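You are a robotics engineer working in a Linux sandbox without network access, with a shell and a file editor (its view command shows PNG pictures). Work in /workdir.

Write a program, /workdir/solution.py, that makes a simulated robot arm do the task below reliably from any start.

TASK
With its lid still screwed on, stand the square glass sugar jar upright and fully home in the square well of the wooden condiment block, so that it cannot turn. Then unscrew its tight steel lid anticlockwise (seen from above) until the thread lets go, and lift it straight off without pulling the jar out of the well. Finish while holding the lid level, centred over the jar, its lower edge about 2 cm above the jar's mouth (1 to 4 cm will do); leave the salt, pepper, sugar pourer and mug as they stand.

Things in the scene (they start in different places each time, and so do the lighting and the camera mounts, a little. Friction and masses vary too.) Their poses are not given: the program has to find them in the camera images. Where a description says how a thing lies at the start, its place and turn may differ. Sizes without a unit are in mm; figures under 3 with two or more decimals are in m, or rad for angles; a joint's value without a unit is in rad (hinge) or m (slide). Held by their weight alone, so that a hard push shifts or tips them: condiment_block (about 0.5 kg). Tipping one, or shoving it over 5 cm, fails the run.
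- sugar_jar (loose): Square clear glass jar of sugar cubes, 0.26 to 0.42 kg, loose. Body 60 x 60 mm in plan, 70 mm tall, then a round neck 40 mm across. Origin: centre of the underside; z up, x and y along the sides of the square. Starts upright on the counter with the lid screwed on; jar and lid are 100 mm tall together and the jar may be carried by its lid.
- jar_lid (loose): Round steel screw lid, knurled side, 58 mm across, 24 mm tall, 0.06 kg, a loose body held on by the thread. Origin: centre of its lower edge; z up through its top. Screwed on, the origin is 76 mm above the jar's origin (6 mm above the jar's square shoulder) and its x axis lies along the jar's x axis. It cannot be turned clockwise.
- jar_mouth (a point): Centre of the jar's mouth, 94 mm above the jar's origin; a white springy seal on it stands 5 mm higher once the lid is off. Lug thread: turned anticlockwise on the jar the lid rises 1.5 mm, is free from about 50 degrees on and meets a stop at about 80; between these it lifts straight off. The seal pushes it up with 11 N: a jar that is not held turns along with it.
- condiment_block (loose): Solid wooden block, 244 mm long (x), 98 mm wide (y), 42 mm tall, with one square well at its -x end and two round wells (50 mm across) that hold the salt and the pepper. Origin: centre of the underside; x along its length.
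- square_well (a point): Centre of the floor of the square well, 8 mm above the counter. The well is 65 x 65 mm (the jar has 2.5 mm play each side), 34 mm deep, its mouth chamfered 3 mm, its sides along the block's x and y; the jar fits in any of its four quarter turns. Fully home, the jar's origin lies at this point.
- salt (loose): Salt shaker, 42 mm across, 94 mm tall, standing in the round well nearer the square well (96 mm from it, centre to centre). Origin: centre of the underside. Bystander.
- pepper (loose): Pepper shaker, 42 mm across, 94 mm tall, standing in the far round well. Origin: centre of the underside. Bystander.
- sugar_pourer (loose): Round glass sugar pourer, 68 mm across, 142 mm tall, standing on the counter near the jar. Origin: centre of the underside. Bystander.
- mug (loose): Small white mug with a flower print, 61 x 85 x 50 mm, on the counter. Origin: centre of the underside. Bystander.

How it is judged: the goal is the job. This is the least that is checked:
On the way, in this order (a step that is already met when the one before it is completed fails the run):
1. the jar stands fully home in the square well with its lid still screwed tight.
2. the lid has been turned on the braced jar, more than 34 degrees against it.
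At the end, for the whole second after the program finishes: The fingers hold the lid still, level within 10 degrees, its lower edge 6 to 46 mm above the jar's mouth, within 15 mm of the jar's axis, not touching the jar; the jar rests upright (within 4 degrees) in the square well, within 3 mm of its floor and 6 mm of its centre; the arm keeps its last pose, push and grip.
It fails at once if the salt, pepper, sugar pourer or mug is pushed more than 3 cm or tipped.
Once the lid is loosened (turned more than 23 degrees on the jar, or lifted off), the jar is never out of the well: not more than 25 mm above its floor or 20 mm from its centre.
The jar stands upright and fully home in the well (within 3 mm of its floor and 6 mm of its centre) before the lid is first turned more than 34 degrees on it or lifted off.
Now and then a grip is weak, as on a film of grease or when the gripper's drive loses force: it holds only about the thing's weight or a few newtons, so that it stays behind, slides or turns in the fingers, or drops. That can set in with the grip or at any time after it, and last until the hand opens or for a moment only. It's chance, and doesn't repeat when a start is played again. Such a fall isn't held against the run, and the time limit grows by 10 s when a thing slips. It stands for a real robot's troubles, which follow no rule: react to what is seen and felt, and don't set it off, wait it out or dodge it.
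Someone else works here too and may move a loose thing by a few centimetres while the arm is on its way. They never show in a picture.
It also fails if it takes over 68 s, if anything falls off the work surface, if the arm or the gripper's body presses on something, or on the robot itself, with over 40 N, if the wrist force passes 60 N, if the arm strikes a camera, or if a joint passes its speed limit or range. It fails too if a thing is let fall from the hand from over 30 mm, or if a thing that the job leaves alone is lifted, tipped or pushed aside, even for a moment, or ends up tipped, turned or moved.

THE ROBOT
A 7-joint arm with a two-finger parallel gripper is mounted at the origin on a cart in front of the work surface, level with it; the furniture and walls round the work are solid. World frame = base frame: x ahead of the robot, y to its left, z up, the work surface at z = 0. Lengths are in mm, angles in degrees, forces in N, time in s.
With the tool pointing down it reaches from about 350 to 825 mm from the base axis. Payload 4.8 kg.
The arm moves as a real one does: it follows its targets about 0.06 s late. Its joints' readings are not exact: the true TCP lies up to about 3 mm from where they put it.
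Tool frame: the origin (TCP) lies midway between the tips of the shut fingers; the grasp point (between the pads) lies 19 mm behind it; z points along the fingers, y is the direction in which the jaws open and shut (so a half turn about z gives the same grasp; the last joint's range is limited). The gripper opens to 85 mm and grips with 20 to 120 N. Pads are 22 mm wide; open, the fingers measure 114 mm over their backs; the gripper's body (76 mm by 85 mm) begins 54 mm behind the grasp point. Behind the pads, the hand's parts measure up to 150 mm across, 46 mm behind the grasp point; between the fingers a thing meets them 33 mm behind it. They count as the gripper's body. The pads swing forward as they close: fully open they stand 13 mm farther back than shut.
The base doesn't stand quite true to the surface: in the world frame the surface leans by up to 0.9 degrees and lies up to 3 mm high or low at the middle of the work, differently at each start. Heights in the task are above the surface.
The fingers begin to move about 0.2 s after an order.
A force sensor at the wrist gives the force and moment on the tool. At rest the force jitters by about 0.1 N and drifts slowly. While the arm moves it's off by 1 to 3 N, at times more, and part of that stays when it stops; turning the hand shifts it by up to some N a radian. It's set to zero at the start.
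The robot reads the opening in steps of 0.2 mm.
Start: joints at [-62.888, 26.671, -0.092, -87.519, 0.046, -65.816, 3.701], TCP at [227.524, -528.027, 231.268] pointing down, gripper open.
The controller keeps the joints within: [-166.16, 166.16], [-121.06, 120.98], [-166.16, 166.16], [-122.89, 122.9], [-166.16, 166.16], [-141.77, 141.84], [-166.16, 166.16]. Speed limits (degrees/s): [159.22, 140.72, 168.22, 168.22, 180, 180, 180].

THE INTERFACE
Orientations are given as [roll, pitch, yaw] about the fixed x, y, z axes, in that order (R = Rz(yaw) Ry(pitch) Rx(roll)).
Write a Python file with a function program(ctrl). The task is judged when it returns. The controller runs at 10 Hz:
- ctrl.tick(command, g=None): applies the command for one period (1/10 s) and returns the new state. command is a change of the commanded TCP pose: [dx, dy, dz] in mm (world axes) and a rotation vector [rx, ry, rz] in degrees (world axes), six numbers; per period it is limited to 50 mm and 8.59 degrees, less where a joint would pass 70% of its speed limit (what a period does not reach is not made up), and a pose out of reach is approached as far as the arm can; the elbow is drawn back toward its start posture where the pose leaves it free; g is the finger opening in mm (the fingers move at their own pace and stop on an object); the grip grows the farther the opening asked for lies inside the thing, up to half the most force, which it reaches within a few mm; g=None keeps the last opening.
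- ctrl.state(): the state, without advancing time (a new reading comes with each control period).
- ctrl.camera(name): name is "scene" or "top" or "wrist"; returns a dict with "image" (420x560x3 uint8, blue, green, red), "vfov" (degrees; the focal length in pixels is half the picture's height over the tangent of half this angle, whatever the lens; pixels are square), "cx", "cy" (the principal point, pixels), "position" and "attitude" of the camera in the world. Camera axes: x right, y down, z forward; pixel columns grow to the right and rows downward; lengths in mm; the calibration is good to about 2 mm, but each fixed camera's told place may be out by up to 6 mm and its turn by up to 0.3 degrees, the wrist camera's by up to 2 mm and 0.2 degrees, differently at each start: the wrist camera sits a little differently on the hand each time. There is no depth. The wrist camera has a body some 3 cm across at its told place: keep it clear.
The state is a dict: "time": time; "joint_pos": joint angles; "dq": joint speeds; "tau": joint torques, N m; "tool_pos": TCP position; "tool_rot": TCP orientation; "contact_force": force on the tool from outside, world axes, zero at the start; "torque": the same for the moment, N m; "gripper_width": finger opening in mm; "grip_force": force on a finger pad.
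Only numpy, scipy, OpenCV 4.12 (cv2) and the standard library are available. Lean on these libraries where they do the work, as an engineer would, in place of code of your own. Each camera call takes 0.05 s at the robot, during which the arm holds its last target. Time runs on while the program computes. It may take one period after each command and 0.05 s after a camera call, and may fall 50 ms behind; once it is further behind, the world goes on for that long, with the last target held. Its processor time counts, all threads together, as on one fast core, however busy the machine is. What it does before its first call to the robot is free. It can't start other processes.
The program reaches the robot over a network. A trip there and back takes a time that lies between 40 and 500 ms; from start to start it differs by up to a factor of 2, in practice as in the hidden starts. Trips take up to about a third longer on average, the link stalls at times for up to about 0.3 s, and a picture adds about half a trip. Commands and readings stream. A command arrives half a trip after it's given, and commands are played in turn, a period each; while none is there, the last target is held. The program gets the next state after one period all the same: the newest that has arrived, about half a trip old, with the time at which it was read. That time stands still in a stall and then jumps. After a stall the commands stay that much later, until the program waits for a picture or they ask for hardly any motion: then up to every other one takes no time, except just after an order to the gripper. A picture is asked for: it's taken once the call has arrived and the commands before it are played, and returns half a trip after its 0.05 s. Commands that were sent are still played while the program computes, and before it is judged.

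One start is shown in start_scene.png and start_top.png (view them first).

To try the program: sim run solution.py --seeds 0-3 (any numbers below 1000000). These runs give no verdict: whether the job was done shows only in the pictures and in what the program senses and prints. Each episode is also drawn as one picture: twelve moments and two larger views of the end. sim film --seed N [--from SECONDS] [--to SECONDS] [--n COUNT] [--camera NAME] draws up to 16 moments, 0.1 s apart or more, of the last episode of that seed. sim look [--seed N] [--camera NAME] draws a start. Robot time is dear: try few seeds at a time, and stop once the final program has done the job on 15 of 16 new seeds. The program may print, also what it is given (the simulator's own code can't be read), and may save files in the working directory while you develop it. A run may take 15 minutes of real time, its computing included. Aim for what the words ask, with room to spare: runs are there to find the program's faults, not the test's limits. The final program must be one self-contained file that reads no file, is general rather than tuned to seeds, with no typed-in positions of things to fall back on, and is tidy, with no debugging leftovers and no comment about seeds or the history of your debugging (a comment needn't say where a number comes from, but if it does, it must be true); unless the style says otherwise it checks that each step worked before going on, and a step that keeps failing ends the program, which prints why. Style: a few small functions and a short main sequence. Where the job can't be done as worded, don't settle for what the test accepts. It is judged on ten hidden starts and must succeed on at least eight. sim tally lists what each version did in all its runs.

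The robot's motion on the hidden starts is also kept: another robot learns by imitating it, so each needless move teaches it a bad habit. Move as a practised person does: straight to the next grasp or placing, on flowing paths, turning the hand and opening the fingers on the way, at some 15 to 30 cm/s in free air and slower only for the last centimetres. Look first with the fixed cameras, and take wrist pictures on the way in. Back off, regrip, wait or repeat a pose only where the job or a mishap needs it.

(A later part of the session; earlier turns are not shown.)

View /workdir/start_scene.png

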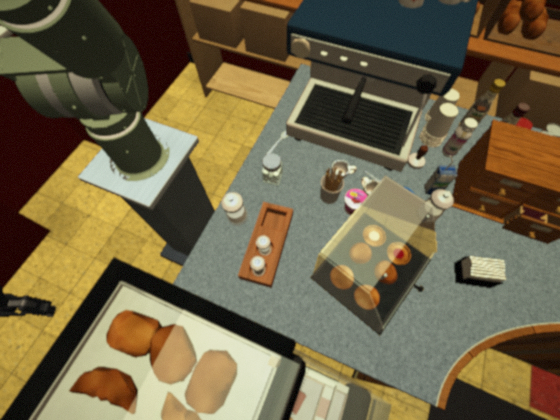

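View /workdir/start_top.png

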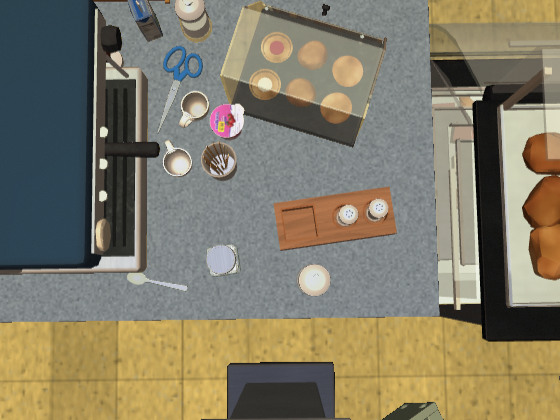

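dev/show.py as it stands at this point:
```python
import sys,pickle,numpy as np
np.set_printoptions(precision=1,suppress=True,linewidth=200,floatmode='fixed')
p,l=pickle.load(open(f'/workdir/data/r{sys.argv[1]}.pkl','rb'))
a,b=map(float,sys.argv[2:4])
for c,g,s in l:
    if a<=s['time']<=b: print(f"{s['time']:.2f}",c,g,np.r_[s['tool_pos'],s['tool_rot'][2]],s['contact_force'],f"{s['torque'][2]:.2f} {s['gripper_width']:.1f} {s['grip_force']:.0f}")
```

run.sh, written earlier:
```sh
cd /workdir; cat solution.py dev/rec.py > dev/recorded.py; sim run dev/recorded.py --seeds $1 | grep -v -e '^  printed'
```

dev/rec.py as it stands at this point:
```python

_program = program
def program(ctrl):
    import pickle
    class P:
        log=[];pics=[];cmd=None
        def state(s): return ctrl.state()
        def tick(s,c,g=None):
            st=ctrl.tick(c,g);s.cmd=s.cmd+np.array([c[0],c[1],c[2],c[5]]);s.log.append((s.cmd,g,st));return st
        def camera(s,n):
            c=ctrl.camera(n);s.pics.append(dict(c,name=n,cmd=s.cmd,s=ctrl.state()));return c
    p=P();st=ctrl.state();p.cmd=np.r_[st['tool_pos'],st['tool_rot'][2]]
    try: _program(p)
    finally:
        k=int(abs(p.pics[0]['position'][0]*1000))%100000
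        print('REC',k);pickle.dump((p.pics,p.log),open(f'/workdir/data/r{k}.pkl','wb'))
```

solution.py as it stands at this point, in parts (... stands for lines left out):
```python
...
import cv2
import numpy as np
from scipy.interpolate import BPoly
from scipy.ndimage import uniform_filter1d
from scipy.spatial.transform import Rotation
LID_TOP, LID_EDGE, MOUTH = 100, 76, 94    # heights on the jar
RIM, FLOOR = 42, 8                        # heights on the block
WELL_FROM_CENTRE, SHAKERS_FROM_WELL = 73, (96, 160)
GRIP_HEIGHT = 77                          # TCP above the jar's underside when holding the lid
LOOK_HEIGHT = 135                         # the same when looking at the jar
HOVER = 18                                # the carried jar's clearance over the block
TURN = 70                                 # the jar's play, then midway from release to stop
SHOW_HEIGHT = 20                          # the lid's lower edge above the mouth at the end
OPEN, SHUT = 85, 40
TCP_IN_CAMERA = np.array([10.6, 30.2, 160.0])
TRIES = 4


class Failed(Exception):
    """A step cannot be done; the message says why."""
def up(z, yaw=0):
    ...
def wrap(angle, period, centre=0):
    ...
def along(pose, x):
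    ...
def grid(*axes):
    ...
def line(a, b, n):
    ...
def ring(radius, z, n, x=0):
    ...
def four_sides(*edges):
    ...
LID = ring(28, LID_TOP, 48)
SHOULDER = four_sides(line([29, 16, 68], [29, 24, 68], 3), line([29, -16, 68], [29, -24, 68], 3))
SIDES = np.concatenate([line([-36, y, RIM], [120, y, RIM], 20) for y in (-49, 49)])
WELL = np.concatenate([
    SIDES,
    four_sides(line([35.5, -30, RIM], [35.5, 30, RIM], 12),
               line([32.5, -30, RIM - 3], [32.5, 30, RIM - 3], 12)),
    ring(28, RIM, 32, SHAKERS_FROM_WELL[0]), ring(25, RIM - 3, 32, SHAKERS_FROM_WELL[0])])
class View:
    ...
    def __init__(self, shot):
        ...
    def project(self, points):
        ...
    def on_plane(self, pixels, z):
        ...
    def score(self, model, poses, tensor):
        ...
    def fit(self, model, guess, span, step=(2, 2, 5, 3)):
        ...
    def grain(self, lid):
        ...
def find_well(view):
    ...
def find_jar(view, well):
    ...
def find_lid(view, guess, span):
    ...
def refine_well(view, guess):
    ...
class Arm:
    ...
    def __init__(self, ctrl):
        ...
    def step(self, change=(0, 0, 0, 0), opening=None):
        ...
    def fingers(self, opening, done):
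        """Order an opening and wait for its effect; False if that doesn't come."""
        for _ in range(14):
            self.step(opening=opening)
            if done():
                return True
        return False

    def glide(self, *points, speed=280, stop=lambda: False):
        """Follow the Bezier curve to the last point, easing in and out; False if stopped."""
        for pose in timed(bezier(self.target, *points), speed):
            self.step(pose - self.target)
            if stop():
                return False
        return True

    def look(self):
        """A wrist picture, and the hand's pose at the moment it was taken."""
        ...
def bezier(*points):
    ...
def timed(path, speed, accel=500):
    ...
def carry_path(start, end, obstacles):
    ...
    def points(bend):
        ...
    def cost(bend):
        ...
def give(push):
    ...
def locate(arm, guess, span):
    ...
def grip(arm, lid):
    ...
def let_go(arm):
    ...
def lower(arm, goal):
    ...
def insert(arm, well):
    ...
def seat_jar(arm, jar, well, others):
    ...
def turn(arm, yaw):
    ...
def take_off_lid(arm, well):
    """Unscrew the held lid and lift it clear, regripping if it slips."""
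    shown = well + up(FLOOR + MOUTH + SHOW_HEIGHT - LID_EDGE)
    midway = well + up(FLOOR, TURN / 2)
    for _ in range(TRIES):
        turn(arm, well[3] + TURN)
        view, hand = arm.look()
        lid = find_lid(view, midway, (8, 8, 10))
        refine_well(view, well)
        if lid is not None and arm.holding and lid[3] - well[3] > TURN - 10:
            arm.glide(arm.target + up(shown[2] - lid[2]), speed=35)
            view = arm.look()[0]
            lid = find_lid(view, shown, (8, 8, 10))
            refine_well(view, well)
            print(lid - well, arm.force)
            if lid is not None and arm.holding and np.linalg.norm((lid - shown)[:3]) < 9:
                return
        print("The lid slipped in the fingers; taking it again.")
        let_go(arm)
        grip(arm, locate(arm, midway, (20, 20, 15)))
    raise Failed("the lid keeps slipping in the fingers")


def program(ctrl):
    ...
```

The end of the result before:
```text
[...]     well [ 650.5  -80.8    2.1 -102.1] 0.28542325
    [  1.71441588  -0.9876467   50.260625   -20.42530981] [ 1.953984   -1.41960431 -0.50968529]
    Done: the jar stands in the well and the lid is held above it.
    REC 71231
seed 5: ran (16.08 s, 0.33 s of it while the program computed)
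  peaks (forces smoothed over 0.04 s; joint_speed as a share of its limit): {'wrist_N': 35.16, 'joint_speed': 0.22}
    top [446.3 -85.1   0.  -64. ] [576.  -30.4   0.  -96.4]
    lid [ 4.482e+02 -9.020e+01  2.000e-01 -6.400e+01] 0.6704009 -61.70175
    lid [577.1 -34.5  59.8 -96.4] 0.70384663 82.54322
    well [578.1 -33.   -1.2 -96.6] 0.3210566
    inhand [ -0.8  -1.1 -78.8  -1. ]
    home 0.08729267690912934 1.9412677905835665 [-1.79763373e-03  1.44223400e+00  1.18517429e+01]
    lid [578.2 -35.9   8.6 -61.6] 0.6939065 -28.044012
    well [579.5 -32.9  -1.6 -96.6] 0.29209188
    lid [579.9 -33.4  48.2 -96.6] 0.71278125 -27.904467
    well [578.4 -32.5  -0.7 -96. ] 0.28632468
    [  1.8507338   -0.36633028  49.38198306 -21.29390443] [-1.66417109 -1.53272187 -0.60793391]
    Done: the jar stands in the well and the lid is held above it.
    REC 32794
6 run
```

```bash
cd /workdir; python3 dev/show.py 57711 3.5 20; python3 dev/show.py 71231 8.5 12.5
```

View /workdir/pics/film_24_4.png

```bash
cd /workdir; ls -t pics | head -8
```

```text
3.75 [ 464.0  -81.4  135.0 -114.7] None [ 464.8  -83.3  137.5 -114.4] [ 5.4 -3.7 -0.6] 0.01 85.4 0
3.85 [ 463.5  -81.7  133.2 -115.4] None [ 464.5  -82.6  136.9 -114.4] [ 5.6 -4.1 -0.1] -0.00 85.4 0
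3.95 [ 463.0  -82.1  127.6 -116.2] None [ 464.2  -81.6  135.9 -114.6] [ 5.1 -3.4 -0.3] 0.01 85.4 0
4.05 [ 462.6  -82.3  118.0 -116.8] None [ 464.6  -82.4  134.4 -115.3] [ 5.3 -3.7  0.1] 0.01 85.4 0
4.15 [ 462.5  -82.4  106.1 -116.9] None [ 466.6  -83.2  130.3 -116.2] [ 5.5 -4.3  0.2] 0.02 85.4 0
4.25 [ 462.5  -82.4   95.0 -116.9] None [ 470.0  -83.6  122.2 -116.7] [ 6.5 -4.8  1.2] 0.01 85.4 0
4.35 [ 462.5  -82.4   86.6 -116.9] None [ 468.1  -83.2  108.5 -116.9] [ 6.1 -4.8 -0.9] -0.00 85.4 0
4.45 [ 462.5  -82.4   82.0 -116.9] None [ 463.3  -82.7   93.8 -117.0] [ 6.1 -3.6 -1.4] 0.01 85.4 0
4.55 [ 462.5  -82.4   80.5 -116.9] None [ 460.8  -82.6   83.5 -117.0] [ 6.2 -3.4 -1.3] 0.01 85.4 0
4.65 [ 462.5  -82.4   80.3 -116.9] None [ 460.9  -82.7   79.1 -117.0] [ 5.8 -4.1 -0.8] 0.01 85.4 0
4.75 [ 462.5  -82.4   80.3 -116.9] 40 [ 461.3  -82.8   78.9 -117.0] [ 5.6 -4.3 -0.0] 0.01 85.4 0
4.85 [ 462.5  -82.4   80.3 -116.9] 40 [ 460.9  -82.7   79.1 -117.0] [ 5.6 -4.3 -0.4] 0.00 85.4 0
4.95 [ 462.5  -82.4   80.3 -116.9] 40 [ 460.4  -82.6   79.2 -117.0] [ 5.7 -3.9 -0.3] 0.01 85.4 0
5.05 [ 462.5  -82.4   80.3 -116.9] 40 [ 459.9  -82.6   79.4 -117.0] [ 5.5 -4.1 -0.3] 0.01 78.8 0
5.15 [ 462.5  -82.4   80.3 -116.9] 40 [ 459.5  -82.5   79.5 -117.0] [ 5.3 -4.2 -0.4] 0.02 65.2 0
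5.25 [ 462.5  -82.4   80.3 -116.9] 40 [ 459.7  -82.6   79.9 -117.0] [ 2.7 -4.2 10.1] 0.01 55.1 67
5.35 [ 462.5  -82.4   81.5 -116.9] None [ 460.6  -82.7   80.5 -117.0] [ 5.4 -3.8 -4.3] 0.01 55.1 66
5.44 [ 462.5  -82.4   85.4 -116.9] None [ 461.8  -82.6   81.1 -116.9] [ 5.4 -4.1 -4.2] 0.01 55.1 66
5.55 [ 462.6  -82.2   93.8 -116.9] None [ 463.3  -82.9   82.2 -116.9] [ 6.9 -4.1 -4.1] 0.01 55.1 66
5.65 [ 463.2  -81.1  106.6 -116.8] None [ 461.6  -82.7   84.5 -116.9] [ 5.3 -4.0 -4.9] 0.01 55.1 66
5.75 [ 466.2  -77.0  121.1 -116.5] None [ 460.5  -82.5   91.7 -116.9] [ 5.8 -4.7 -5.1] 0.01 55.1 66
5.85 [ 472.8  -68.9  132.8 -115.6] None [ 461.6  -81.4  105.4 -116.8] [ 5.6 -5.0 -5.2] 0.00 55.1 66
5.95 [ 483.0  -58.1  139.3 -114.4] None [ 466.0  -77.3  122.3 -116.4] [ 6.3 -4.3 -3.4] 0.01 55.1 66
6.05 [ 495.7  -47.3  141.7 -113.0] None [ 473.6  -70.4  137.3 -116.0] [ 4.8 -5.0 -3.0] 0.01 55.1 66
6.15 [ 509.8  -38.0  142.4 -111.6] None [ 485.0  -59.5  146.1 -114.9] [ 4.5 -3.8 -2.5] 0.01 55.1 66
6.25 [ 525.0  -30.8  142.3 -110.1] None [ 499.1  -46.7  148.9 -113.0] [ 4.5 -3.5 -3.2] 0.01 55.1 66
6.35 [ 541.1  -26.1  141.9 -108.6] None [ 512.4  -36.1  147.1 -111.5] [ 4.7 -3.1 -3.5] 0.01 55.1 66
6.45 [ 557.6  -24.1  141.5 -107.2] None [ 526.4  -29.2  144.8 -110.2] [ 4.8 -2.4 -4.8] 0.01 55.1 66
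6.55 [ 572.6  -24.3  141.0 -105.9] None [ 542.1  -23.6  143.6 -108.6] [ 3.4 -4.2 -4.9] 0.00 55.1 66
6.65 [ 584.3  -25.9  140.6 -105.0] None [ 558.7  -19.1  143.1 -106.9] [ 6.0 -2.5 -4.5] 0.00 55.1 66
6.75 [ 591.5  -27.5  140.4 -104.5] None [ 574.2  -18.5  142.4 -105.6] [ 5.2 -2.6 -4.0] -0.01 55.1 66
6.85 [ 594.7  -28.3  140.3 -104.3] None [ 586.1  -20.3  141.3 -104.8] [ 6.2 -2.4 -3.6] 0.00 55.1 66
6.95 [ 595.6  -28.6  140.3 -104.2] None [ 593.0  -23.6  140.3 -104.3] [ 4.9 -2.7 -4.0] -0.00 55.1 66
7.37 [ 595.7  -29.0  139.5 -104.0] None [ 595.6  -27.9  140.4 -104.2] [ 4.6 -2.3 -4.4] -0.00 55.1 66
7.47 [ 595.7  -29.6  137.8 -103.7] None [ 595.6  -28.1  140.4 -104.1] [ 4.6 -2.6 -4.5] -0.00 55.1 66
7.57 [ 595.7  -30.3  136.1 -103.4] None [ 595.6  -28.1  140.4 -103.9] [ 4.8 -2.3 -4.5] 0.00 55.1 66
7.67 [ 595.7  -30.7  135.2 -103.2] None [ 595.6  -28.2  140.4 -103.5] [ 4.6 -1.8 -4.8] 0.01 55.1 66
7.77 [ 595.7  -30.7  135.1 -103.2] None [ 596.5  -29.7  140.0 -103.3] [ 4.8 -2.0 -4.2] 0.00 55.1 66
7.87 [ 595.7  -30.7  131.6 -103.2] None [ 596.9  -31.4  138.5 -103.2] [ 4.9 -2.3 -4.0] -0.00 55.1 66
7.97 [ 595.7  -30.7  128.8 -103.2] None [ 596.6  -32.6  136.8 -103.2] [ 4.0 -2.4 -4.2] -0.00 55.1 66
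8.07 [ 595.7  -30.7  127.4 -103.2] None [ 598.2  -33.9  134.4 -103.3] [ 4.6 -1.9 -4.2] -0.00 55.1 66
8.17 [ 595.7  -30.7  126.0 -103.2] None [ 598.9  -35.1  131.4 -103.3] [ 4.2 -2.4 -4.3] 0.00 55.1 66
8.27 [ 595.7  -30.7  124.5 -103.2] None [ 598.4  -35.2  128.8 -103.3] [ 4.7 -2.7 -4.4] -0.00 55.1 66
8.37 [ 595.7  -30.7  123.2 -103.2] None [ 596.9  -33.5  126.7 -103.3] [ 4.2 -3.0 -4.5] 0.00 55.1 66
8.47 [ 595.7  -30.7  121.9 -103.2] None [ 596.5  -32.4  125.5 -103.3] [ 4.2 -2.5 -4.3] -0.01 55.1 66
8.57 [ 595.7  -30.7  120.6 -103.2] None [ 596.5  -31.7  124.5 -103.2] [ 4.8 -2.3 -4.4] 0.00 55.1 66
8.67 [ 595.7  -30.7  119.3 -103.2] None [ 596.4  -31.4  123.1 -103.2] [ 4.5 -2.7 -4.6] -0.00 55.1 66
8.77 [ 595.7  -30.7  118.0 -103.2] None [ 596.2  -31.3  121.5 -103.2] [ 5.0 -2.4 -4.5] 0.00 55.1 66
8.87 [ 595.7  -30.7  116.3 -103.2] None [ 595.9  -31.2  119.8 -103.2] [ 4.3 -2.3 -4.6] 0.00 55.1 66
8.97 [ 595.7  -30.7  114.1 -103.2] None [ 595.9  -31.3  118.4 -103.2] [ 4.1 -2.9 -4.0] -0.01 55.1 66
9.07 [ 595.7  -30.7  111.1 -103.2] None [ 596.0  -31.2  116.9 -103.2] [ 4.0 -2.9 -4.2] 0.01 55.1 66
9.17 [ 595.7  -30.7  107.1 -103.2] None [ 596.1  -31.2  114.9 -103.2] [ 4.6 -2.5 -4.3] 0.00 55.1 66
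9.27 [ 595.7  -30.7  102.8 -103.2] None [ 596.2  -31.2  111.9 -103.2] [ 4.8 -2.4 -3.8] 0.00 55.1 66
9.36 [ 595.7  -30.7   98.4 -103.2] None [ 596.2  -31.2  108.2 -103.2] [ 4.9 -1.9 -4.2] 0.00 55.1 66
9.45 [ 595.7  -30.7   96.3 -103.2] None [ 595.9  -31.2  103.9 -103.2] [ 4.5 -2.4 -4.0] 0.00 55.1 66
9.57 [ 595.7  -30.7   94.1 -103.2] None [ 595.5  -31.2   98.3 -103.2] [ 4.8 -2.7 -4.5] -0.01 55.1 66
9.67 [ 595.7  -30.7   92.5 -103.2] None [ 595.0  -31.2   95.2 -103.2] [ 4.3 -3.0 -4.2] -0.00 55.1 66
9.77 [ 595.7  -30.7   91.5 -103.2] None [ 595.6  -31.2   93.9 -103.2] [ 4.4 -2.5 -4.4] 0.01 55.1 66
9.87 [ 595.7  -30.7   90.8 -103.2] None [ 595.9  -31.2   93.1 -103.2] [ 4.5 -2.6 -4.3] 0.00 55.1 66
9.97 [ 595.7  -30.7   90.2 -103.2] None [ 596.1  -31.2   92.5 -103.2] [ 4.1 -2.7 -4.3] -0.01 55.1 66
10.07 [ 595.7  -30.7   89.6 -103.2] None [ 596.1  -31.2   91.8 -103.2] [ 4.5 -2.5 -4.2] 0.01 55.1 66
10.17 [ 595.7  -30.7   89.0 -103.2] None [ 596.0  -31.2   91.0 -103.2] [ 4.4 -2.1 -4.2] -0.01 55.1 66
10.27 [ 595.7  -30.7   88.4 -103.2] None [ 596.0  -31.2   90.3 -103.2] [ 4.4 -2.5 -4.4] 0.00 55.1 66
10.37 [ 595.7  -30.7   87.8 -103.2] None [ 595.9  -31.2   89.6 -103.2] [ 4.5 -2.7 -4.2] -0.00 55.1 66
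10.47 [ 595.7  -30.7   87.2 -103.2] None [ 595.9  -31.1   89.0 -103.2] [ 4.8 -2.2 -4.2] 0.00 55.1 66
10.57 [ 595.7  -30.7   86.6 -103.2] None [ 595.9  -31.2   88.5 -103.2] [ 3.5 -0.7 10.3] -0.01 55.1 67
10.67 [ 595.7  -30.7   89.0 -103.2] None [ 596.0  -31.2   88.3 -103.2] [ 2.2 -0.8 10.7] 0.00 55.1 68
10.77 [ 595.7  -30.7   89.0 -103.0] None [ 596.0  -31.2   88.0 -103.2] [ 3.5 -0.6 10.7] -0.01 55.1 68
10.87 [ 595.7  -30.7   89.0 -102.5] None [ 596.0  -31.2   88.1 -103.2] [ 5.1 -1.1 10.6] -0.03 55.1 68
10.97 [ 595.7  -30.7   89.0 -101.3] None [ 596.0  -31.2   88.1 -103.0] [ 4.9 -1.5 10.5] -0.05 55.1 68
11.06 [595.7 -30.7  89.1 -99.6] None [ 596.0  -31.2   88.1 -102.5] [ 4.7 -2.3 10.5] -0.04 55.1 68
11.17 [595.7 -30.7  89.1 -97.2] None [ 596.0  -31.1   88.1 -101.4] [ 3.2 -4.6 10.1] -0.02 55.1 68
11.27 [595.7 -30.7  89.2 -94.2] None [595.7 -29.3  87.3 -99.7] [ 2.5 -6.9 11.8] -0.05 55.1 68
11.37 [595.7 -30.8  89.3 -90.6] None [595.7 -29.2  86.9 -97.2] [-1.4 -4.4 38.2] -0.17 55.1 71
11.47 [595.7 -30.8  89.8 -86.6] None [595.5 -29.2  87.0 -94.1] [ 3.6 -5.5 20.0] -0.10 55.1 69
11.57 [595.7 -30.9  90.0 -82.3] None [595.1 -29.0  87.0 -90.5] [ 3.3 -4.1 19.1] -0.09 55.1 69
11.67 [595.7 -30.9  90.1 -78.1] None [594.8 -28.9  87.1 -86.5] [ 4.4 -5.2 11.2] -0.06 55.1 68
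11.77 [595.7 -30.9  90.2 -73.8] None [594.5 -28.9  87.2 -82.3] [ 3.8 -4.5 10.9] -0.06 55.1 68
11.87 [595.7 -30.9  90.3 -69.6] None [594.3 -28.9  87.3 -78.0] [ 2.7 -3.8 10.7] -0.06 55.1 68
11.97 [595.7 -30.9  90.4 -65.3] None [594.1 -28.8  87.4 -73.8] [ 3.7 -2.7 10.3] -0.05 55.1 68
12.07 [595.7 -30.9  90.5 -61.1] None [594.1 -28.7  87.4 -69.5] [ 1.3 -2.9 10.5] -0.04 55.1 68
12.17 [595.7 -30.9  90.6 -56.8] None [594.1 -28.8  87.5 -65.3] [ 1.1 -2.7 10.0] -0.05 55.1 68
12.27 [595.7 -30.9  90.7 -52.6] None [594.1 -28.7  87.5 -61.0] [-0.2 -1.7 10.5] -0.04 55.1 68
12.37 [595.7 -30.9  90.8 -48.4] None [594.0 -28.6  87.6 -56.8] [-0.3 -1.3 10.4] -0.03 55.1 68
12.47 [595.7 -30.9  90.9 -44.6] None [594.0 -28.5  87.6 -52.6] [-1.2 -1.3 10.9] -0.04 55.1 68
12.57 [595.7 -30.9  90.9 -41.3] None [594.0 -28.6  87.8 -48.4] [-1.5 -1.3 10.6] -0.03 55.1 68
12.67 [595.7 -30.9  91.0 -38.6] None [594.0 -28.7  87.8 -44.7] [-2.3 -3.2 10.3] -0.03 55.1 68
12.77 [595.7 -30.9  91.0 -36.6] None [594.0 -28.7  88.0 -41.4] [-1.8 -2.9 10.6] -0.04 55.1 68
12.87 [595.7 -30.9  91.1 -35.2] None [594.0 -28.7  88.0 -38.8] [-2.2 -2.9 10.5] -0.02 55.1 68
12.97 [595.7 -30.9  91.1 -34.4] None [594.0 -28.7  88.1 -36.8] [-1.8 -3.3 11.1] -0.02 55.1 68
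13.07 [595.7 -30.9  91.1 -34.0] None [594.0 -28.7  88.1 -35.3] [-2.2 -2.9 10.6] -0.01 55.1 67
13.17 [595.7 -30.9  91.1 -33.9] None [593.9 -29.0  88.1 -34.4] [-2.4  1.2 10.8] 0.03 55.1 68
13.59 [595.7 -30.9  92.0 -33.9] None [592.0 -31.2  88.4 -33.9] [ 0.1  0.5 10.1] 0.02 55.1 67
13.69 [595.7 -30.9  94.1 -33.9] None [592.0 -31.2  88.4 -33.8] [ 1.3 -0.1 10.0] 0.01 55.1 67
13.79 [595.7 -30.9  97.3 -33.9] None [591.0 -31.1  88.4 -33.8] [ 0.6  0.5 10.6] 0.03 55.1 68
13.89 [595.7 -30.9 100.8 -33.9] None [591.1 -31.0  89.0 -33.9] [-5.9  0.1  9.6] 0.03 55.1 67
13.99 [595.7 -30.9 104.3 -33.9] None [591.0 -31.0  90.7 -33.9] [-2.2 -0.3  9.3] 0.01 55.1 67
14.09 [595.7 -30.9 107.8 -33.9] None [590.1 -30.8  93.5 -33.9] [-3.7 -0.0 -0.9] 0.02 55.1 66
14.19 [595.7 -30.9 111.3 -33.9] None [591.3 -31.0  98.9 -33.9] [-5.2 -0.5 -0.9] 0.03 55.1 66
14.29 [595.7 -30.9 114.8 -33.9] None [593.6 -31.3 105.6 -33.9] [-5.7 -0.2 -0.6] 0.04 55.1 66
14.39 [595.7 -30.9 118.3 -33.9] None [595.2 -31.3 111.5 -33.9] [-4.6 -0.7 -0.5] 0.03 55.1 66
14.49 [595.7 -30.9 121.8 -33.9] None [595.7 -31.3 116.0 -33.9] [-4.7 -0.2 -0.4] 0.03 55.1 66
14.59 [595.7 -30.9 125.0 -33.9] None [595.7 -31.3 119.4 -33.9] [-4.7 -0.3 -1.0] 0.03 55.1 66
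14.69 [595.7 -30.9 127.1 -33.9] None [595.6 -31.3 122.5 -33.9] [-4.8 -0.3 -1.0] 0.02 55.1 66
14.79 [595.7 -30.9 128.0 -33.9] None [595.7 -31.3 125.6 -33.9] [-4.8 -0.4 -0.5] 0.02 55.1 66
8.81 [ 649.5  -77.3  139.7 -102.1] None [ 649.0  -76.2  141.2 -102.2] [-0.5  2.3 -3.7] -0.01 55.0 66
8.91 [ 650.2  -78.3  139.0 -102.0] None [ 649.0  -76.5  141.2 -102.2] [-0.3  2.7 -3.4] -0.00 55.0 66
9.01 [ 650.9  -79.3  138.3 -101.8] None [ 649.2  -77.1  141.3 -102.2] [-0.7  2.4 -3.8] -0.01 55.0 66
9.11 [ 651.2  -79.7  138.0 -101.7] None [ 650.4  -78.3  141.8 -102.0] [-0.4  2.3 -2.9] -0.01 55.0 66
9.20 [ 651.2  -79.7  134.4 -101.7] None [ 651.3  -79.3  141.0 -101.9] [-0.8  2.9 -2.9] 0.01 55.0 66
9.31 [ 651.2  -79.7  131.7 -101.7] None [ 651.4  -80.3  139.1 -101.8] [-0.6  2.4 -3.4] 0.00 55.0 66
9.41 [ 651.2  -79.7  129.7 -101.7] None [ 650.9  -80.4  137.4 -101.8] [-0.5  3.0 -3.2] -0.01 55.0 66
9.51 [ 651.2  -79.7  129.3 -101.7] None [ 651.8  -80.4  135.1 -101.8] [-0.4  2.2 -3.2] -0.00 55.0 66
9.61 [ 651.2  -79.7  127.7 -101.7] None [ 653.6  -80.5  133.0 -101.8] [-0.3  2.0 -3.7] -0.01 55.0 66
9.71 [ 651.2  -79.7  126.4 -101.7] None [ 654.2  -80.5  131.6 -101.8] [-0.0  2.3 -3.1] -0.02 55.0 66
9.81 [ 651.2  -79.7  125.1 -101.7] None [ 653.3  -80.3  130.2 -101.8] [ 0.0  2.0 -3.4] -0.01 55.0 66
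9.91 [ 651.2  -79.7  123.8 -101.7] None [ 652.2  -80.2  128.6 -101.7] [-0.9  2.4 -3.3] -0.00 55.0 66
10.01 [ 651.2  -79.7  122.5 -101.7] None [ 651.9  -80.2  127.1 -101.7] [-0.5  2.3 -3.3] -0.01 55.0 66
10.11 [ 651.2  -79.7  121.2 -101.7] None [ 651.8  -80.1  125.4 -101.7] [-0.7  2.5 -3.8] -0.01 55.0 66
10.21 [ 651.2  -79.7  119.6 -101.7] None [ 651.6  -80.1  123.7 -101.7] [-0.2  3.0 -3.3] -0.01 55.0 66
10.31 [ 651.2  -79.7  117.6 -101.7] None [ 651.5  -80.0  122.2 -101.7] [-0.6  2.3 -3.4] -0.01 55.0 66
10.41 [ 651.2  -79.7  114.8 -101.7] None [ 651.5  -80.0  120.8 -101.7] [-1.0  2.6 -3.7] 0.01 55.0 66
10.50 [ 651.2  -79.7  111.0 -101.7] None [ 651.5  -80.5  119.4 -101.8] [-1.0  2.2 -3.4] -0.01 55.0 66
10.61 [ 651.2  -79.7  106.9 -101.7] None [ 651.4  -81.1  117.1 -101.8] [-0.7  2.6 -3.3] -0.01 55.0 66
10.71 [ 651.2  -79.7  102.4 -101.7] None [ 651.5  -80.8  113.8 -101.8] [-0.4  2.2 -3.5] -0.00 55.0 66
10.81 [ 651.2  -79.7  100.8 -101.7] None [ 651.4  -80.2  109.5 -101.7] [-0.3  2.0 -3.7] -0.01 55.0 66
10.91 [ 651.2  -79.7   98.1 -101.7] None [ 651.2  -79.9  104.7 -101.7] [-0.9  2.9 -3.5] -0.00 55.0 66
11.01 [ 651.2  -79.7   96.1 -101.7] None [ 650.5  -80.2  100.7 -101.7] [-0.8  2.8 -3.6] -0.01 55.0 66
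11.11 [ 651.2  -79.7   94.8 -101.7] None [ 650.8  -80.2   98.8 -101.7] [-0.6  2.4 -3.5] -0.01 55.0 66
11.21 [ 651.2  -79.7   94.0 -101.7] None [ 651.3  -80.2   97.5 -101.7] [-0.7  2.5 -3.3] -0.01 55.0 66
11.31 [ 651.2  -79.7   93.4 -101.7] None [ 651.4  -80.3   96.3 -101.7] [-0.7  2.5 -3.6] -0.00 55.0 66
11.41 [ 651.2  -79.7   92.8 -101.7] None [ 651.4  -80.3   95.2 -101.7] [-0.8  2.9 -3.5] -0.00 55.0 66
11.51 [ 651.2  -79.7   92.2 -101.7] None [ 651.3  -80.2   94.4 -101.7] [-0.4  2.8 -3.6] 0.00 55.0 66
11.61 [ 651.2  -79.7   91.6 -101.7] None [ 651.4  -80.2   93.8 -101.7] [-0.7  2.6 -3.5] 0.00 55.0 66
11.71 [ 651.2  -79.7   91.0 -101.7] None [ 651.4  -80.2   93.2 -101.7] [-0.2  2.7 -3.6] -0.01 55.0 66
11.81 [ 651.2  -79.7   90.4 -101.7] None [ 651.4  -80.2   92.6 -101.7] [-0.2  2.6 -3.3] -0.01 55.0 66
11.91 [ 651.2  -79.7   89.8 -101.7] None [ 651.3  -80.2   92.0 -101.7] [-0.6  2.4 -3.3] -0.00 55.0 66
12.01 [ 651.2  -79.7   89.2 -101.7] None [ 651.3  -80.2   91.3 -101.7] [-0.3  2.3 -3.4] -0.02 55.0 66
12.11 [ 651.2  -79.7   88.6 -101.7] None [ 651.3  -80.2   90.7 -101.7] [-0.3  2.4 -3.6] -0.00 55.0 66
12.21 [ 651.2  -79.7   88.0 -101.7] None [ 651.3  -80.2   90.1 -101.7] [-0.6  2.7 -3.6] -0.01 55.0 66
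12.31 [ 651.2  -79.7   87.4 -101.7] None [ 651.4  -80.2   89.8 -101.7] [-2.4  3.9 10.3] -0.02 55.0 67
12.41 [ 651.2  -79.7   90.3 -101.7] None [ 651.7  -80.3   89.7 -101.7] [-2.7  3.4 10.8] -0.01 55.0 67
```

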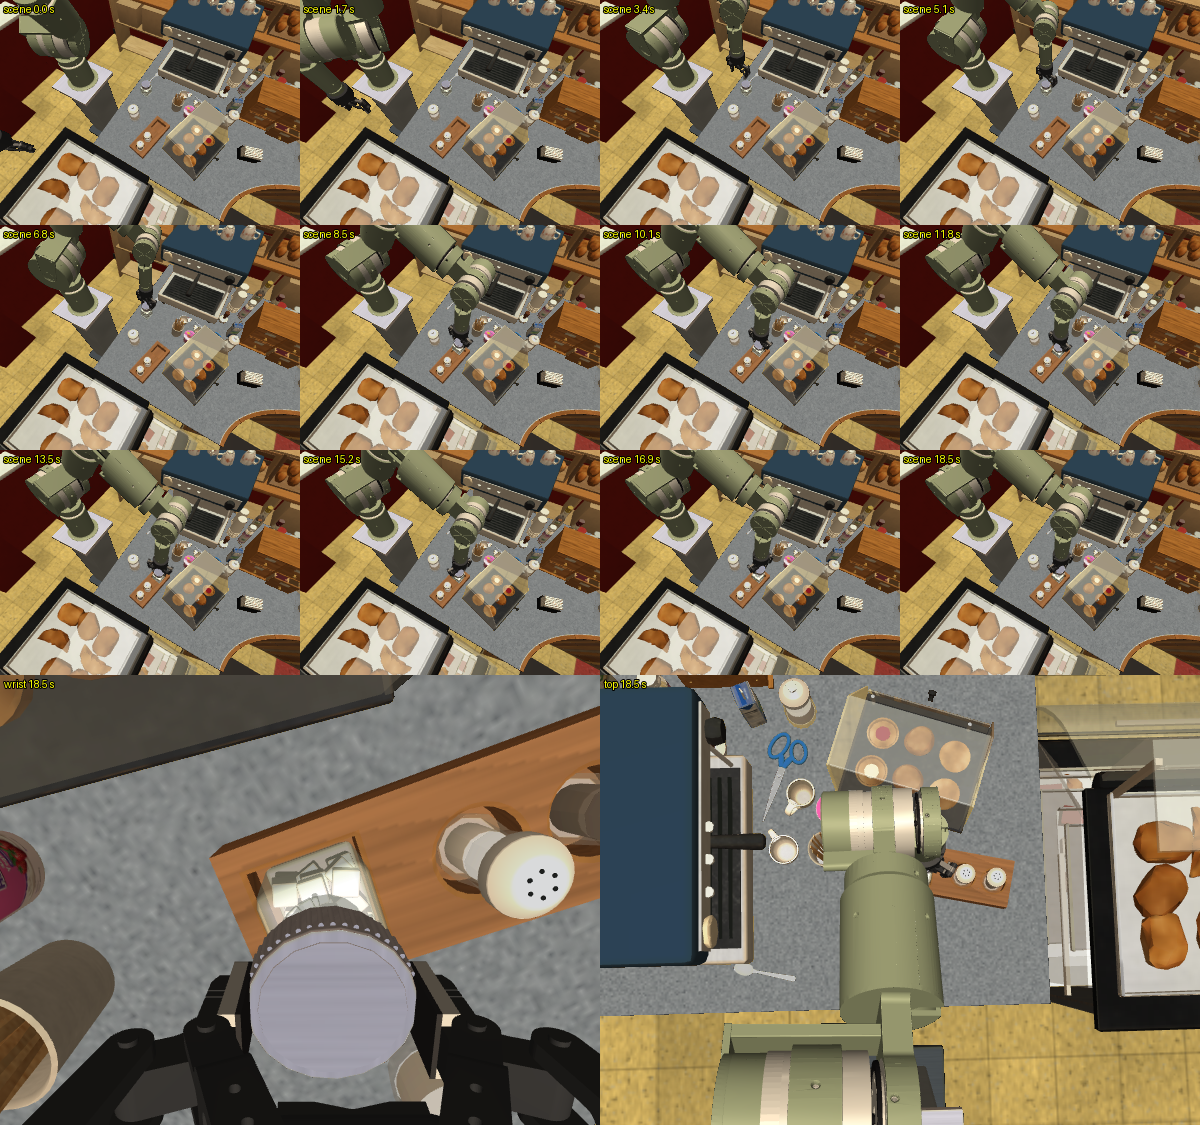

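```text
film_24_5.png
film_24_4.png
film_24_3.png
film_24_2.png
film_24_1.png
film_24_0.png
film_18_3.png
film_18_2.png
```

```bash
cd /workdir; python3 - <<'E'
s=open('solution.py').read()
s=s.replace('''OPEN, SHUT''','''PLACE_YAW = -135                          # keeps the wrist camera from the pastry case all turn
OPEN, SHUT''',1)
s=s.replace('''    def glide(self, *points, speed=280, stop=lambda: False):
        """Follow the Bezier curve to the last point, easing in and out; False if stopped."""
        for pose in timed(bezier(self.target, *points), speed):
            self.step(pose - self.target)
''','''    def glide(self, *points, speed=280, stop=lambda: False, opening=None):
        """Follow a Bezier curve to the last point, ordering the opening on arrival; False if stopped."""
        poses = timed(bezier(self.target, *points), speed)
        for i, pose in enumerate(poses):
            self.step(pose - self.target, opening if i >= len(poses) - 2 else None)
''').replace("accel=500","accel=400")
a=s.index("def grip(")
s=s[:a]+'''def pick_yaw(jar, well):
    """The hand's yaw on the jar that becomes PLACE_YAW at the well, within the last joint's range."""
    return wrap(PLACE_YAW + jar[3] - well[3], 90, np.degrees(np.arctan2(jar[1], jar[0])) - 108)


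def grip(arm, lid, yaw):
    """Come down round the lid and close on it; True if the hold is firm."""
    goal = np.r_[lid[:2], lid[2] + GRIP_HEIGHT, yaw]
    above = np.r_[goal[:2], max(goal[2], arm.target[2]), yaw]
    free = arm.force[2]
    return (arm.glide(above, above, goal, speed=110, opening=SHUT, stop=lambda: arm.force[2] - free > 15)
            and arm.fingers(SHUT, lambda: arm.holding and arm.state["grip_force"] > 40))


def let_go(arm):
    if not arm.fingers(OPEN, lambda: arm.width > 75):
        raise Failed("the fingers don't open")


def lower(arm, goal):
    """Line up and lower the held jar, slowly at the rim and the floor; True once it is home."""
    free, depth, resisted = arm.force, RIM - FLOOR, 0
    aim = (goal - arm.target) * [1, 1, 0, 1]
    for _ in range(90):
        push, left = arm.force - free, arm.target[2] - goal[2]
        resisted = resisted + 1 if push[2] > 7 else 0
        if not arm.holding or resisted > 12 or left < -10:
            break
        if resisted and arm.pose[2] - goal[2] < 5:
            print("home", left, arm.pose[2] - goal[2], push)
            arm.step(up(max(arm.pose[2] - arm.target[2], 0) + 0.5))
            return True
        across = np.clip(aim / 2, [-8, -8, 0, -5], [8, 8, 0, 5])
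        aim -= across
        pace = np.interp(left, [3, 16, depth - 10, depth - 2, depth + 4, depth + 16],
                         [0.6, 4.5, 4, 1.4, 1.4, 3.5])
        # Never far ahead of the last reading; none until lined up; less as the jar is resisted.
        pace = np.clip(arm.target[2] - arm.pose[2] + 3 + 3 * pace, 0, pace)
        pace *= max(1 - np.linalg.norm(aim) / 8, 0) * np.clip(1 - (push[2] - 3) / 12, -0.5, 1)
        arm.step(across + [*give(push), -pace, 0])
    return False


def insert(arm, well):
    """Put the held jar in, aiming by one picture of both; returns the well as seen, and success."""
    for _ in range(TRIES):
        view, hand = arm.look()
        jar = find_lid(view, np.r_[hand[:2], hand[2] - GRIP_HEIGHT - 5, well[3]], (10, 10, 15))
        seen = refine_well(view, well)
        if jar is None or not arm.holding:
            return well, False
        if seen is not None:
            well = seen
            print("inhand", (jar - hand).round(1), (well - jar).round(1))
            if lower(arm, well + up(FLOOR) + hand - jar):
                return well, True
            if not arm.holding:
                return well, False
        arm.glide(arm.target + up(HOVER), speed=100)
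    raise Failed("the jar can't be lined up with the well")


def seat_jar(arm, jar, well, others):
    """Pick the jar up by its lid and stand it in the well; returns the well's pose."""
    for _ in range(TRIES):
        if np.linalg.norm((jar - well - up(FLOOR))[:3]) < 8:
            if grip(arm, jar, PLACE_YAW):
                return well
        elif grip(arm, jar, yaw := pick_yaw(jar, well)):
            obstacles = [(at, 34) for at in others] + [(along(well, x), 21) for x in SHAKERS_FROM_WELL]
            hover = np.r_[along(well, -3)[:2], well[2] + RIM + HOVER + GRIP_HEIGHT, PLACE_YAW]
            if arm.glide(*carry_path(arm.target, hover, obstacles), speed=180, stop=lambda: not arm.holding):
                well, home = insert(arm, well)
                if home:
                    return well
        print("The jar is not in the fingers; taking it again.")
        let_go(arm)
        jar = np.r_[arm.pose[:2], well[2:]]
        arm.glide(np.r_[arm.target[:2], max(arm.target[2], well[2] + LOOK_HEIGHT + 20), arm.target[3]])
        jar = locate(arm, jar + up(20), (70, 70, 25))
    raise Failed("the jar keeps slipping from the fingers")


def turn(arm, yaw):
    """Turn the hand to this yaw, rising with the thread and yielding sideways."""
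    free = arm.force * [1, 1, 0]
    path = timed(bezier(arm.target, np.r_[arm.target[:2], arm.target[2] + 1.5, yaw]), 170, 250)
    for change in np.diff(path, axis=0, prepend=[arm.target]):
        push = arm.force - free
        arm.step(change + [*give(push), np.clip(0.02 * (push[2] - 16), 0, 0.5), 0])


def take_off_lid(arm, well):
    """Unscrew the held lid and lift it clear, regripping if it slips."""
    shown = well + up(FLOOR + MOUTH + SHOW_HEIGHT - LID_EDGE)
    midway = well + up(FLOOR, TURN / 2)
    for _ in range(TRIES):
        turn(arm, arm.target[3] + 0) if 0 else turn(arm, PLACE_YAW + TURN)
        view, hand = arm.look()
        lid = find_lid(view, midway, (8, 8, 10))
        refine_well(view, well)
        if lid is not None and arm.holding and lid[3] - well[3] > TURN - 10:
            arm.glide(arm.target + up(shown[2] - lid[2]), speed=35)
            view = arm.look()[0]
            lid = find_lid(view, shown, (8, 8, 10))
            refine_well(view, well)
            print(lid - well, arm.force)
            if lid is not None and arm.holding and np.linalg.norm((lid - shown)[:3]) < 9:
                return
        print("The lid slipped in the fingers; taking it again.")
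        let_go(arm)
        lid = locate(arm, midway, (20, 20, 15))
        grip(arm, lid, PLACE_YAW + lid[3] - well[3])
    raise Failed("the lid keeps slipping in the fingers")


def program(ctrl):
    arm = Arm(ctrl)
    try:
        view = View(ctrl.camera("top"))
        well = find_well(view)
        rough, others = find_jar(view, well)
        print("top", rough.round(1), well.round(1))
        over = np.r_[rough[:2], LOOK_HEIGHT, pick_yaw(rough, well)]
        # The first control point takes the hand up and round the display case beside the start.
        arm.glide(arm.target + [0, 280, 80, 0], over + up(115), over)
        jar = locate(arm, rough, (56, 56, 5))
        # Unless the jar was moved, the difference is the overhead camera's error, here as at the well.
        well += (jar - rough) * ([1, 1, 1, 0] if np.linalg.norm((jar - rough)[:2]) < 14 else [0, 0, 1, 0])
        well = seat_jar(arm, jar, well, others)
        take_off_lid(arm, well)
        print("Done: the jar stands in the well and the lid is held above it.")
    except Failed as why:
        print("Stopped:", why)
'''
s=s.replace("turn(arm, arm.target[3] + 0) if 0 else turn(arm, PLACE_YAW + TURN)","turn(arm, arm.target[3] + TURN - turned)").replace("    midway = well + up(FLOOR, TURN / 2)\n","    midway, turned = well + up(FLOOR, TURN / 2), 0\n").replace("        grip(arm, lid, PLACE_YAW + lid[3] - well[3])","        turned = lid[3] - well[3]\n        grip(arm, lid, PLACE_YAW + turned)").replace("yaw := pick_yaw","pick_yaw")
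s=s.replace("print(lid - well, arm.force)","print(None if lid is None else (lid - well).round(1), arm.force.round(1))")
open('solution.py','w').write(s)
E
sed -i 's/^_program = program/np.set_printoptions(suppress=True)\n_program = program/' dev/rec.py
bash dev/run.sh 4-11 | grep -v drawn
```

```text
seed 4: ran (18.37 s, 0.38 s of it while the program computed)
  peaks (forces smoothed over 0.04 s; joint_speed as a share of its limit): {'wrist_N': 32.5, 'joint_speed': 0.39}
    top [454.1 119.4   0.  -11.5] [ 643.3  -74.8    0.  -102.2]
    lid [458.8 114.6   3.9 -11.5] 0.6059957 78.71377
    lid [ 650.   -74.6   64.9 -102.2] 0.6816078 78.37409
    well [ 651.2  -80.4    2.6 -102.1] 0.27149373
    inhand [  1.3   1.6 -77.3  33.4] [  1.2  -5.8 -62.3  -0.5]
    home -2.228796519756358 0.21798225116056358 [-1.67579007  1.92077709 14.06404305]
    lid [648.2 -82.6  10.3 -67.1] 0.66692644 -32.421883
    well [ 649.3  -80.     2.7 -101.6] 0.23754919
    lid [ 650.5  -81.    52.8 -102.1] 0.66173345 -32.388783
    well [ 648.4  -80.5    2.5 -101.3] 0.24451928
    [ -0.7  -0.6  50.2 -20.2] [ 0.2 -0.1 -0.7]
    Done: the jar stands in the well and the lid is held above it.
    REC 71231
seed 5: ran (16.02 s, 0.41 s of it while the program computed)
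  peaks (forces smoothed over 0.04 s; joint_speed as a share of its limit): {'wrist_N': 32.41, 'joint_speed': 0.35}
    top [446.3 -85.1   0.   26. ] [576.  -30.4   0.  -96.4]
    lid [447.  -89.7   0.4  26. ] 0.665366 -61.75163
    lid [576.8 -31.2  61.2 -96.4] 0.71419525 81.58184
    well [577.7 -32.   -0.5 -96.4] 0.24445835
    inhand [ -0.    0.7 -78.1  36.6] [  0.9  -0.8 -61.7   2. ]
    home -0.37058040130743564 1.3811172936131015 [ 1.48369629 -0.70822758  8.6351676 ]
    lid [576.4 -35.4   9.  -61.4] 0.68479174 -27.039791
    well [578.2 -32.9  -0.7 -96.2] 0.22905701
    lid [577.4 -32.9  48.4 -96.4] 0.68055576 -26.878971
    well [576.3 -32.8   0.1 -95.5] 0.253372
    [ -0.3  -0.9  48.9 -20.4] [-0.1 -0.1 -0.6]
    Done: the jar stands in the well and the lid is held above it.
    REC 32794
seed 6: ran (16.38 s, 0.4 s of it while the program computed)
  peaks (forces smoothed over 0.04 s; joint_speed as a share of its limit): {'wrist_N': 32.49, 'joint_speed': 0.36}
    top [ 484.8 -123.2    0.    18.5] [612.5 -62.7   0.  -93.4]
    lid [ 485.5 -123.7    6.6   18.5] 0.6855784 -71.37815
    lid [613.1 -58.5  67.6 -93.4] 0.73904634 85.00128
    well [615.1 -61.8   5.  -93.8] 0.23943084
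    inhand [ -0.4   0.7 -77.5  40. ] [  2.   -3.3 -62.6   1.2]
    home -1.623007392434971 0.41167342330950873 [-0.81843892  0.88984692  8.25432041]
    lid [613.5 -65.5  13.4 -58.8] 0.6872754 -24.561138
    well [614.4 -62.2   4.6 -93.8] 0.26361856
    lid [615.3 -62.9  55.  -93.8] 0.699321 -24.509293
    well [613.6 -62.2   4.3 -93.7] 0.25546977
    [  0.2  -1.1  49.9 -20.7] [-0.5  0.1 -0.3]
    Done: the jar stands in the well and the lid is held above it.
    REC 55426
seed 7: ran (18.62 s, 0.45 s of it while the program computed)
  peaks (forces smoothed over 0.04 s; joint_speed as a share of its limit): {'wrist_N': 37.25, 'joint_speed': 0.38}
    top [445.6  87.4   0.    3.1] [569.4 -65.2   0.  -97.7]
    lid [449.   88.5   5.6   3.1] 0.5537288 -85.65373
    lid [574.5 -61.6  65.3 -97.7] 0.62581736 81.31042
    well [571.6 -75.7   3.6 -98.4] 0.19530769
    lid [576.2 -60.4  85.7 -97.7] 0.6392165 81.73641
    well [571.3 -75.6   3.5 -98.1] 0.22315761
    inhand [  1.6   1.  -77.7  36.7] [ -4.9 -15.2 -82.2   0.2]
    lid [572.6 -74.5  69.9 -98.1] 0.61701673 82.00468
    well [572.6 -65.4   2.8 -98. ] 0.23174
    inhand [  1.7   1.1 -77.9  36.8] [  0.1   9.1 -67.1   0. ]
    lid [570.8 -65.3  68.3 -98. ] 0.60971713 81.95832
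    well [571.3 -75.6   2.6 -98. ] 0.19870628
    Stopped: the jar can't be lined up with the well
    REC 48111
seed 8: ran (18.52 s, 0.37 s of it while the program computed)
  peaks (forces smoothed over 0.04 s; joint_speed as a share of its limit): {'wrist_N': 31.65, 'joint_speed': 0.23}
    top [427.6  65.    0.   -2.7] [576.3 -27.1   0.  -81.8]
    lid [430.5  68.6   2.6  -2.7] 0.71161574 88.07777
    lid [579.1 -20.1  65.8 -81.8] 0.7455354 9.459195
    well [579.3 -23.5   2.3 -81.7] 0.23789625
    inhand [ -0.8  -1.5 -77.   54.5] [  0.1  -3.4 -63.5  -1.1]
    home -2.3851033749911608 0.01578113932373526 [-1.72614012  1.81538026 10.75759732]
    lid [579.7 -25.6  10.  -46.7] 0.7103315 77.020325
    well [579.2 -22.7   1.8 -82.1] 0.2472379
    lid [581.7 -24.1  52.3 -81.7] 0.7302976 77.12513
    well [578.7 -23.2   1.3 -81.9] 0.29043067
    [  2.4  -0.7  50.1 -21.2] [ 0.3  0.2 -0.7]
    Done: the jar stands in the well and the lid is held above it.
    REC 39993
seed 9: stopped at 10.84 s: the force at the wrist passed 60 N (10.84 s, 0.33 s of it while the program computed)
  peaks (forces smoothed over 0.04 s; joint_speed as a share of its limit): {'wrist_N': 61.25, 'joint_speed': 0.38}
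    top [451.6 -68.4   0.   22.1] [583.    2.3   0.  -82.1]
    lid [446.  -71.1   3.3  22.1] 0.63506895 -66.7112
    lid [576.8   4.8  64.  -82.1] 0.7265546 -82.73883
    well [586.3 -51.1   1.1 -82.3] 0.1991581
    lid [578.    3.4  83.1 -82.1] 0.71697766 -82.74747
    well [585.  -51.7   5.4 -82.6] 0.21101965
    inhand [ -0.2   1.1 -77.4  52.3] [  7.  -55.1 -77.7   0.2]
    REC 43500
seed 10: stopped at 6.07 s: the arm or the gripper's body pressed on something with over 40 N (arm wrist1 on espresso_machine_c1) (6.07 s, 0.16 s of it while the program computed)
  peaks (forces smoothed over 0.04 s; joint_speed as a share of its limit): {'wrist_N': 8.21, 'joint_speed': 0.3}
    top [465.1 113.3   0.   34.9] [ 607.4  -99.6    0.  -100.2]
    lid [467.9 112.6   3.8  34.9] 0.52076817 -54.881607
    REC 60834
seed 11: ran (17.08 s, 0.37 s of it while the program computed)
  peaks (forces smoothed over 0.04 s; joint_speed as a share of its limit): {'wrist_N': 32.26, 'joint_speed': 0.34}
    top [508.6  44.7   0.    8.3] [ 542.4  -87.8    0.  -103.5]
    lid [517.7  46.6  -2.6   8.3] 0.7103304 -81.57771
    lid [ 552.2  -82.6   57.1 -103.5] 0.72697145 75.83344
    well [ 553.4  -86.2   -2.  -103.9] 0.2659627
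    inhand [  0.    1.  -78.   30.8] [  1.2  -3.6 -59.2   0.3]
    home -1.6323711578564968 0.5535831757993748 [-0.90084517  0.64413195  7.9982003 ]
    lid [550.8 -89.4   6.9 -68.9] 0.70915693 -33.992924
    well [ 550.7  -86.7   -1.7 -103.8] 0.34911928
    lid [ 553.1  -87.3   47.8 -103.9] 0.69468325 -33.749783
    well [ 549.7  -87.2   -0.6 -103.3] 0.31976092
    [ -0.2  -1.1  49.9 -19.9] [ 0.2  0.1 -0.4]
    Done: the jar stands in the well and the lid is held above it.
    REC 26567
8 run
```

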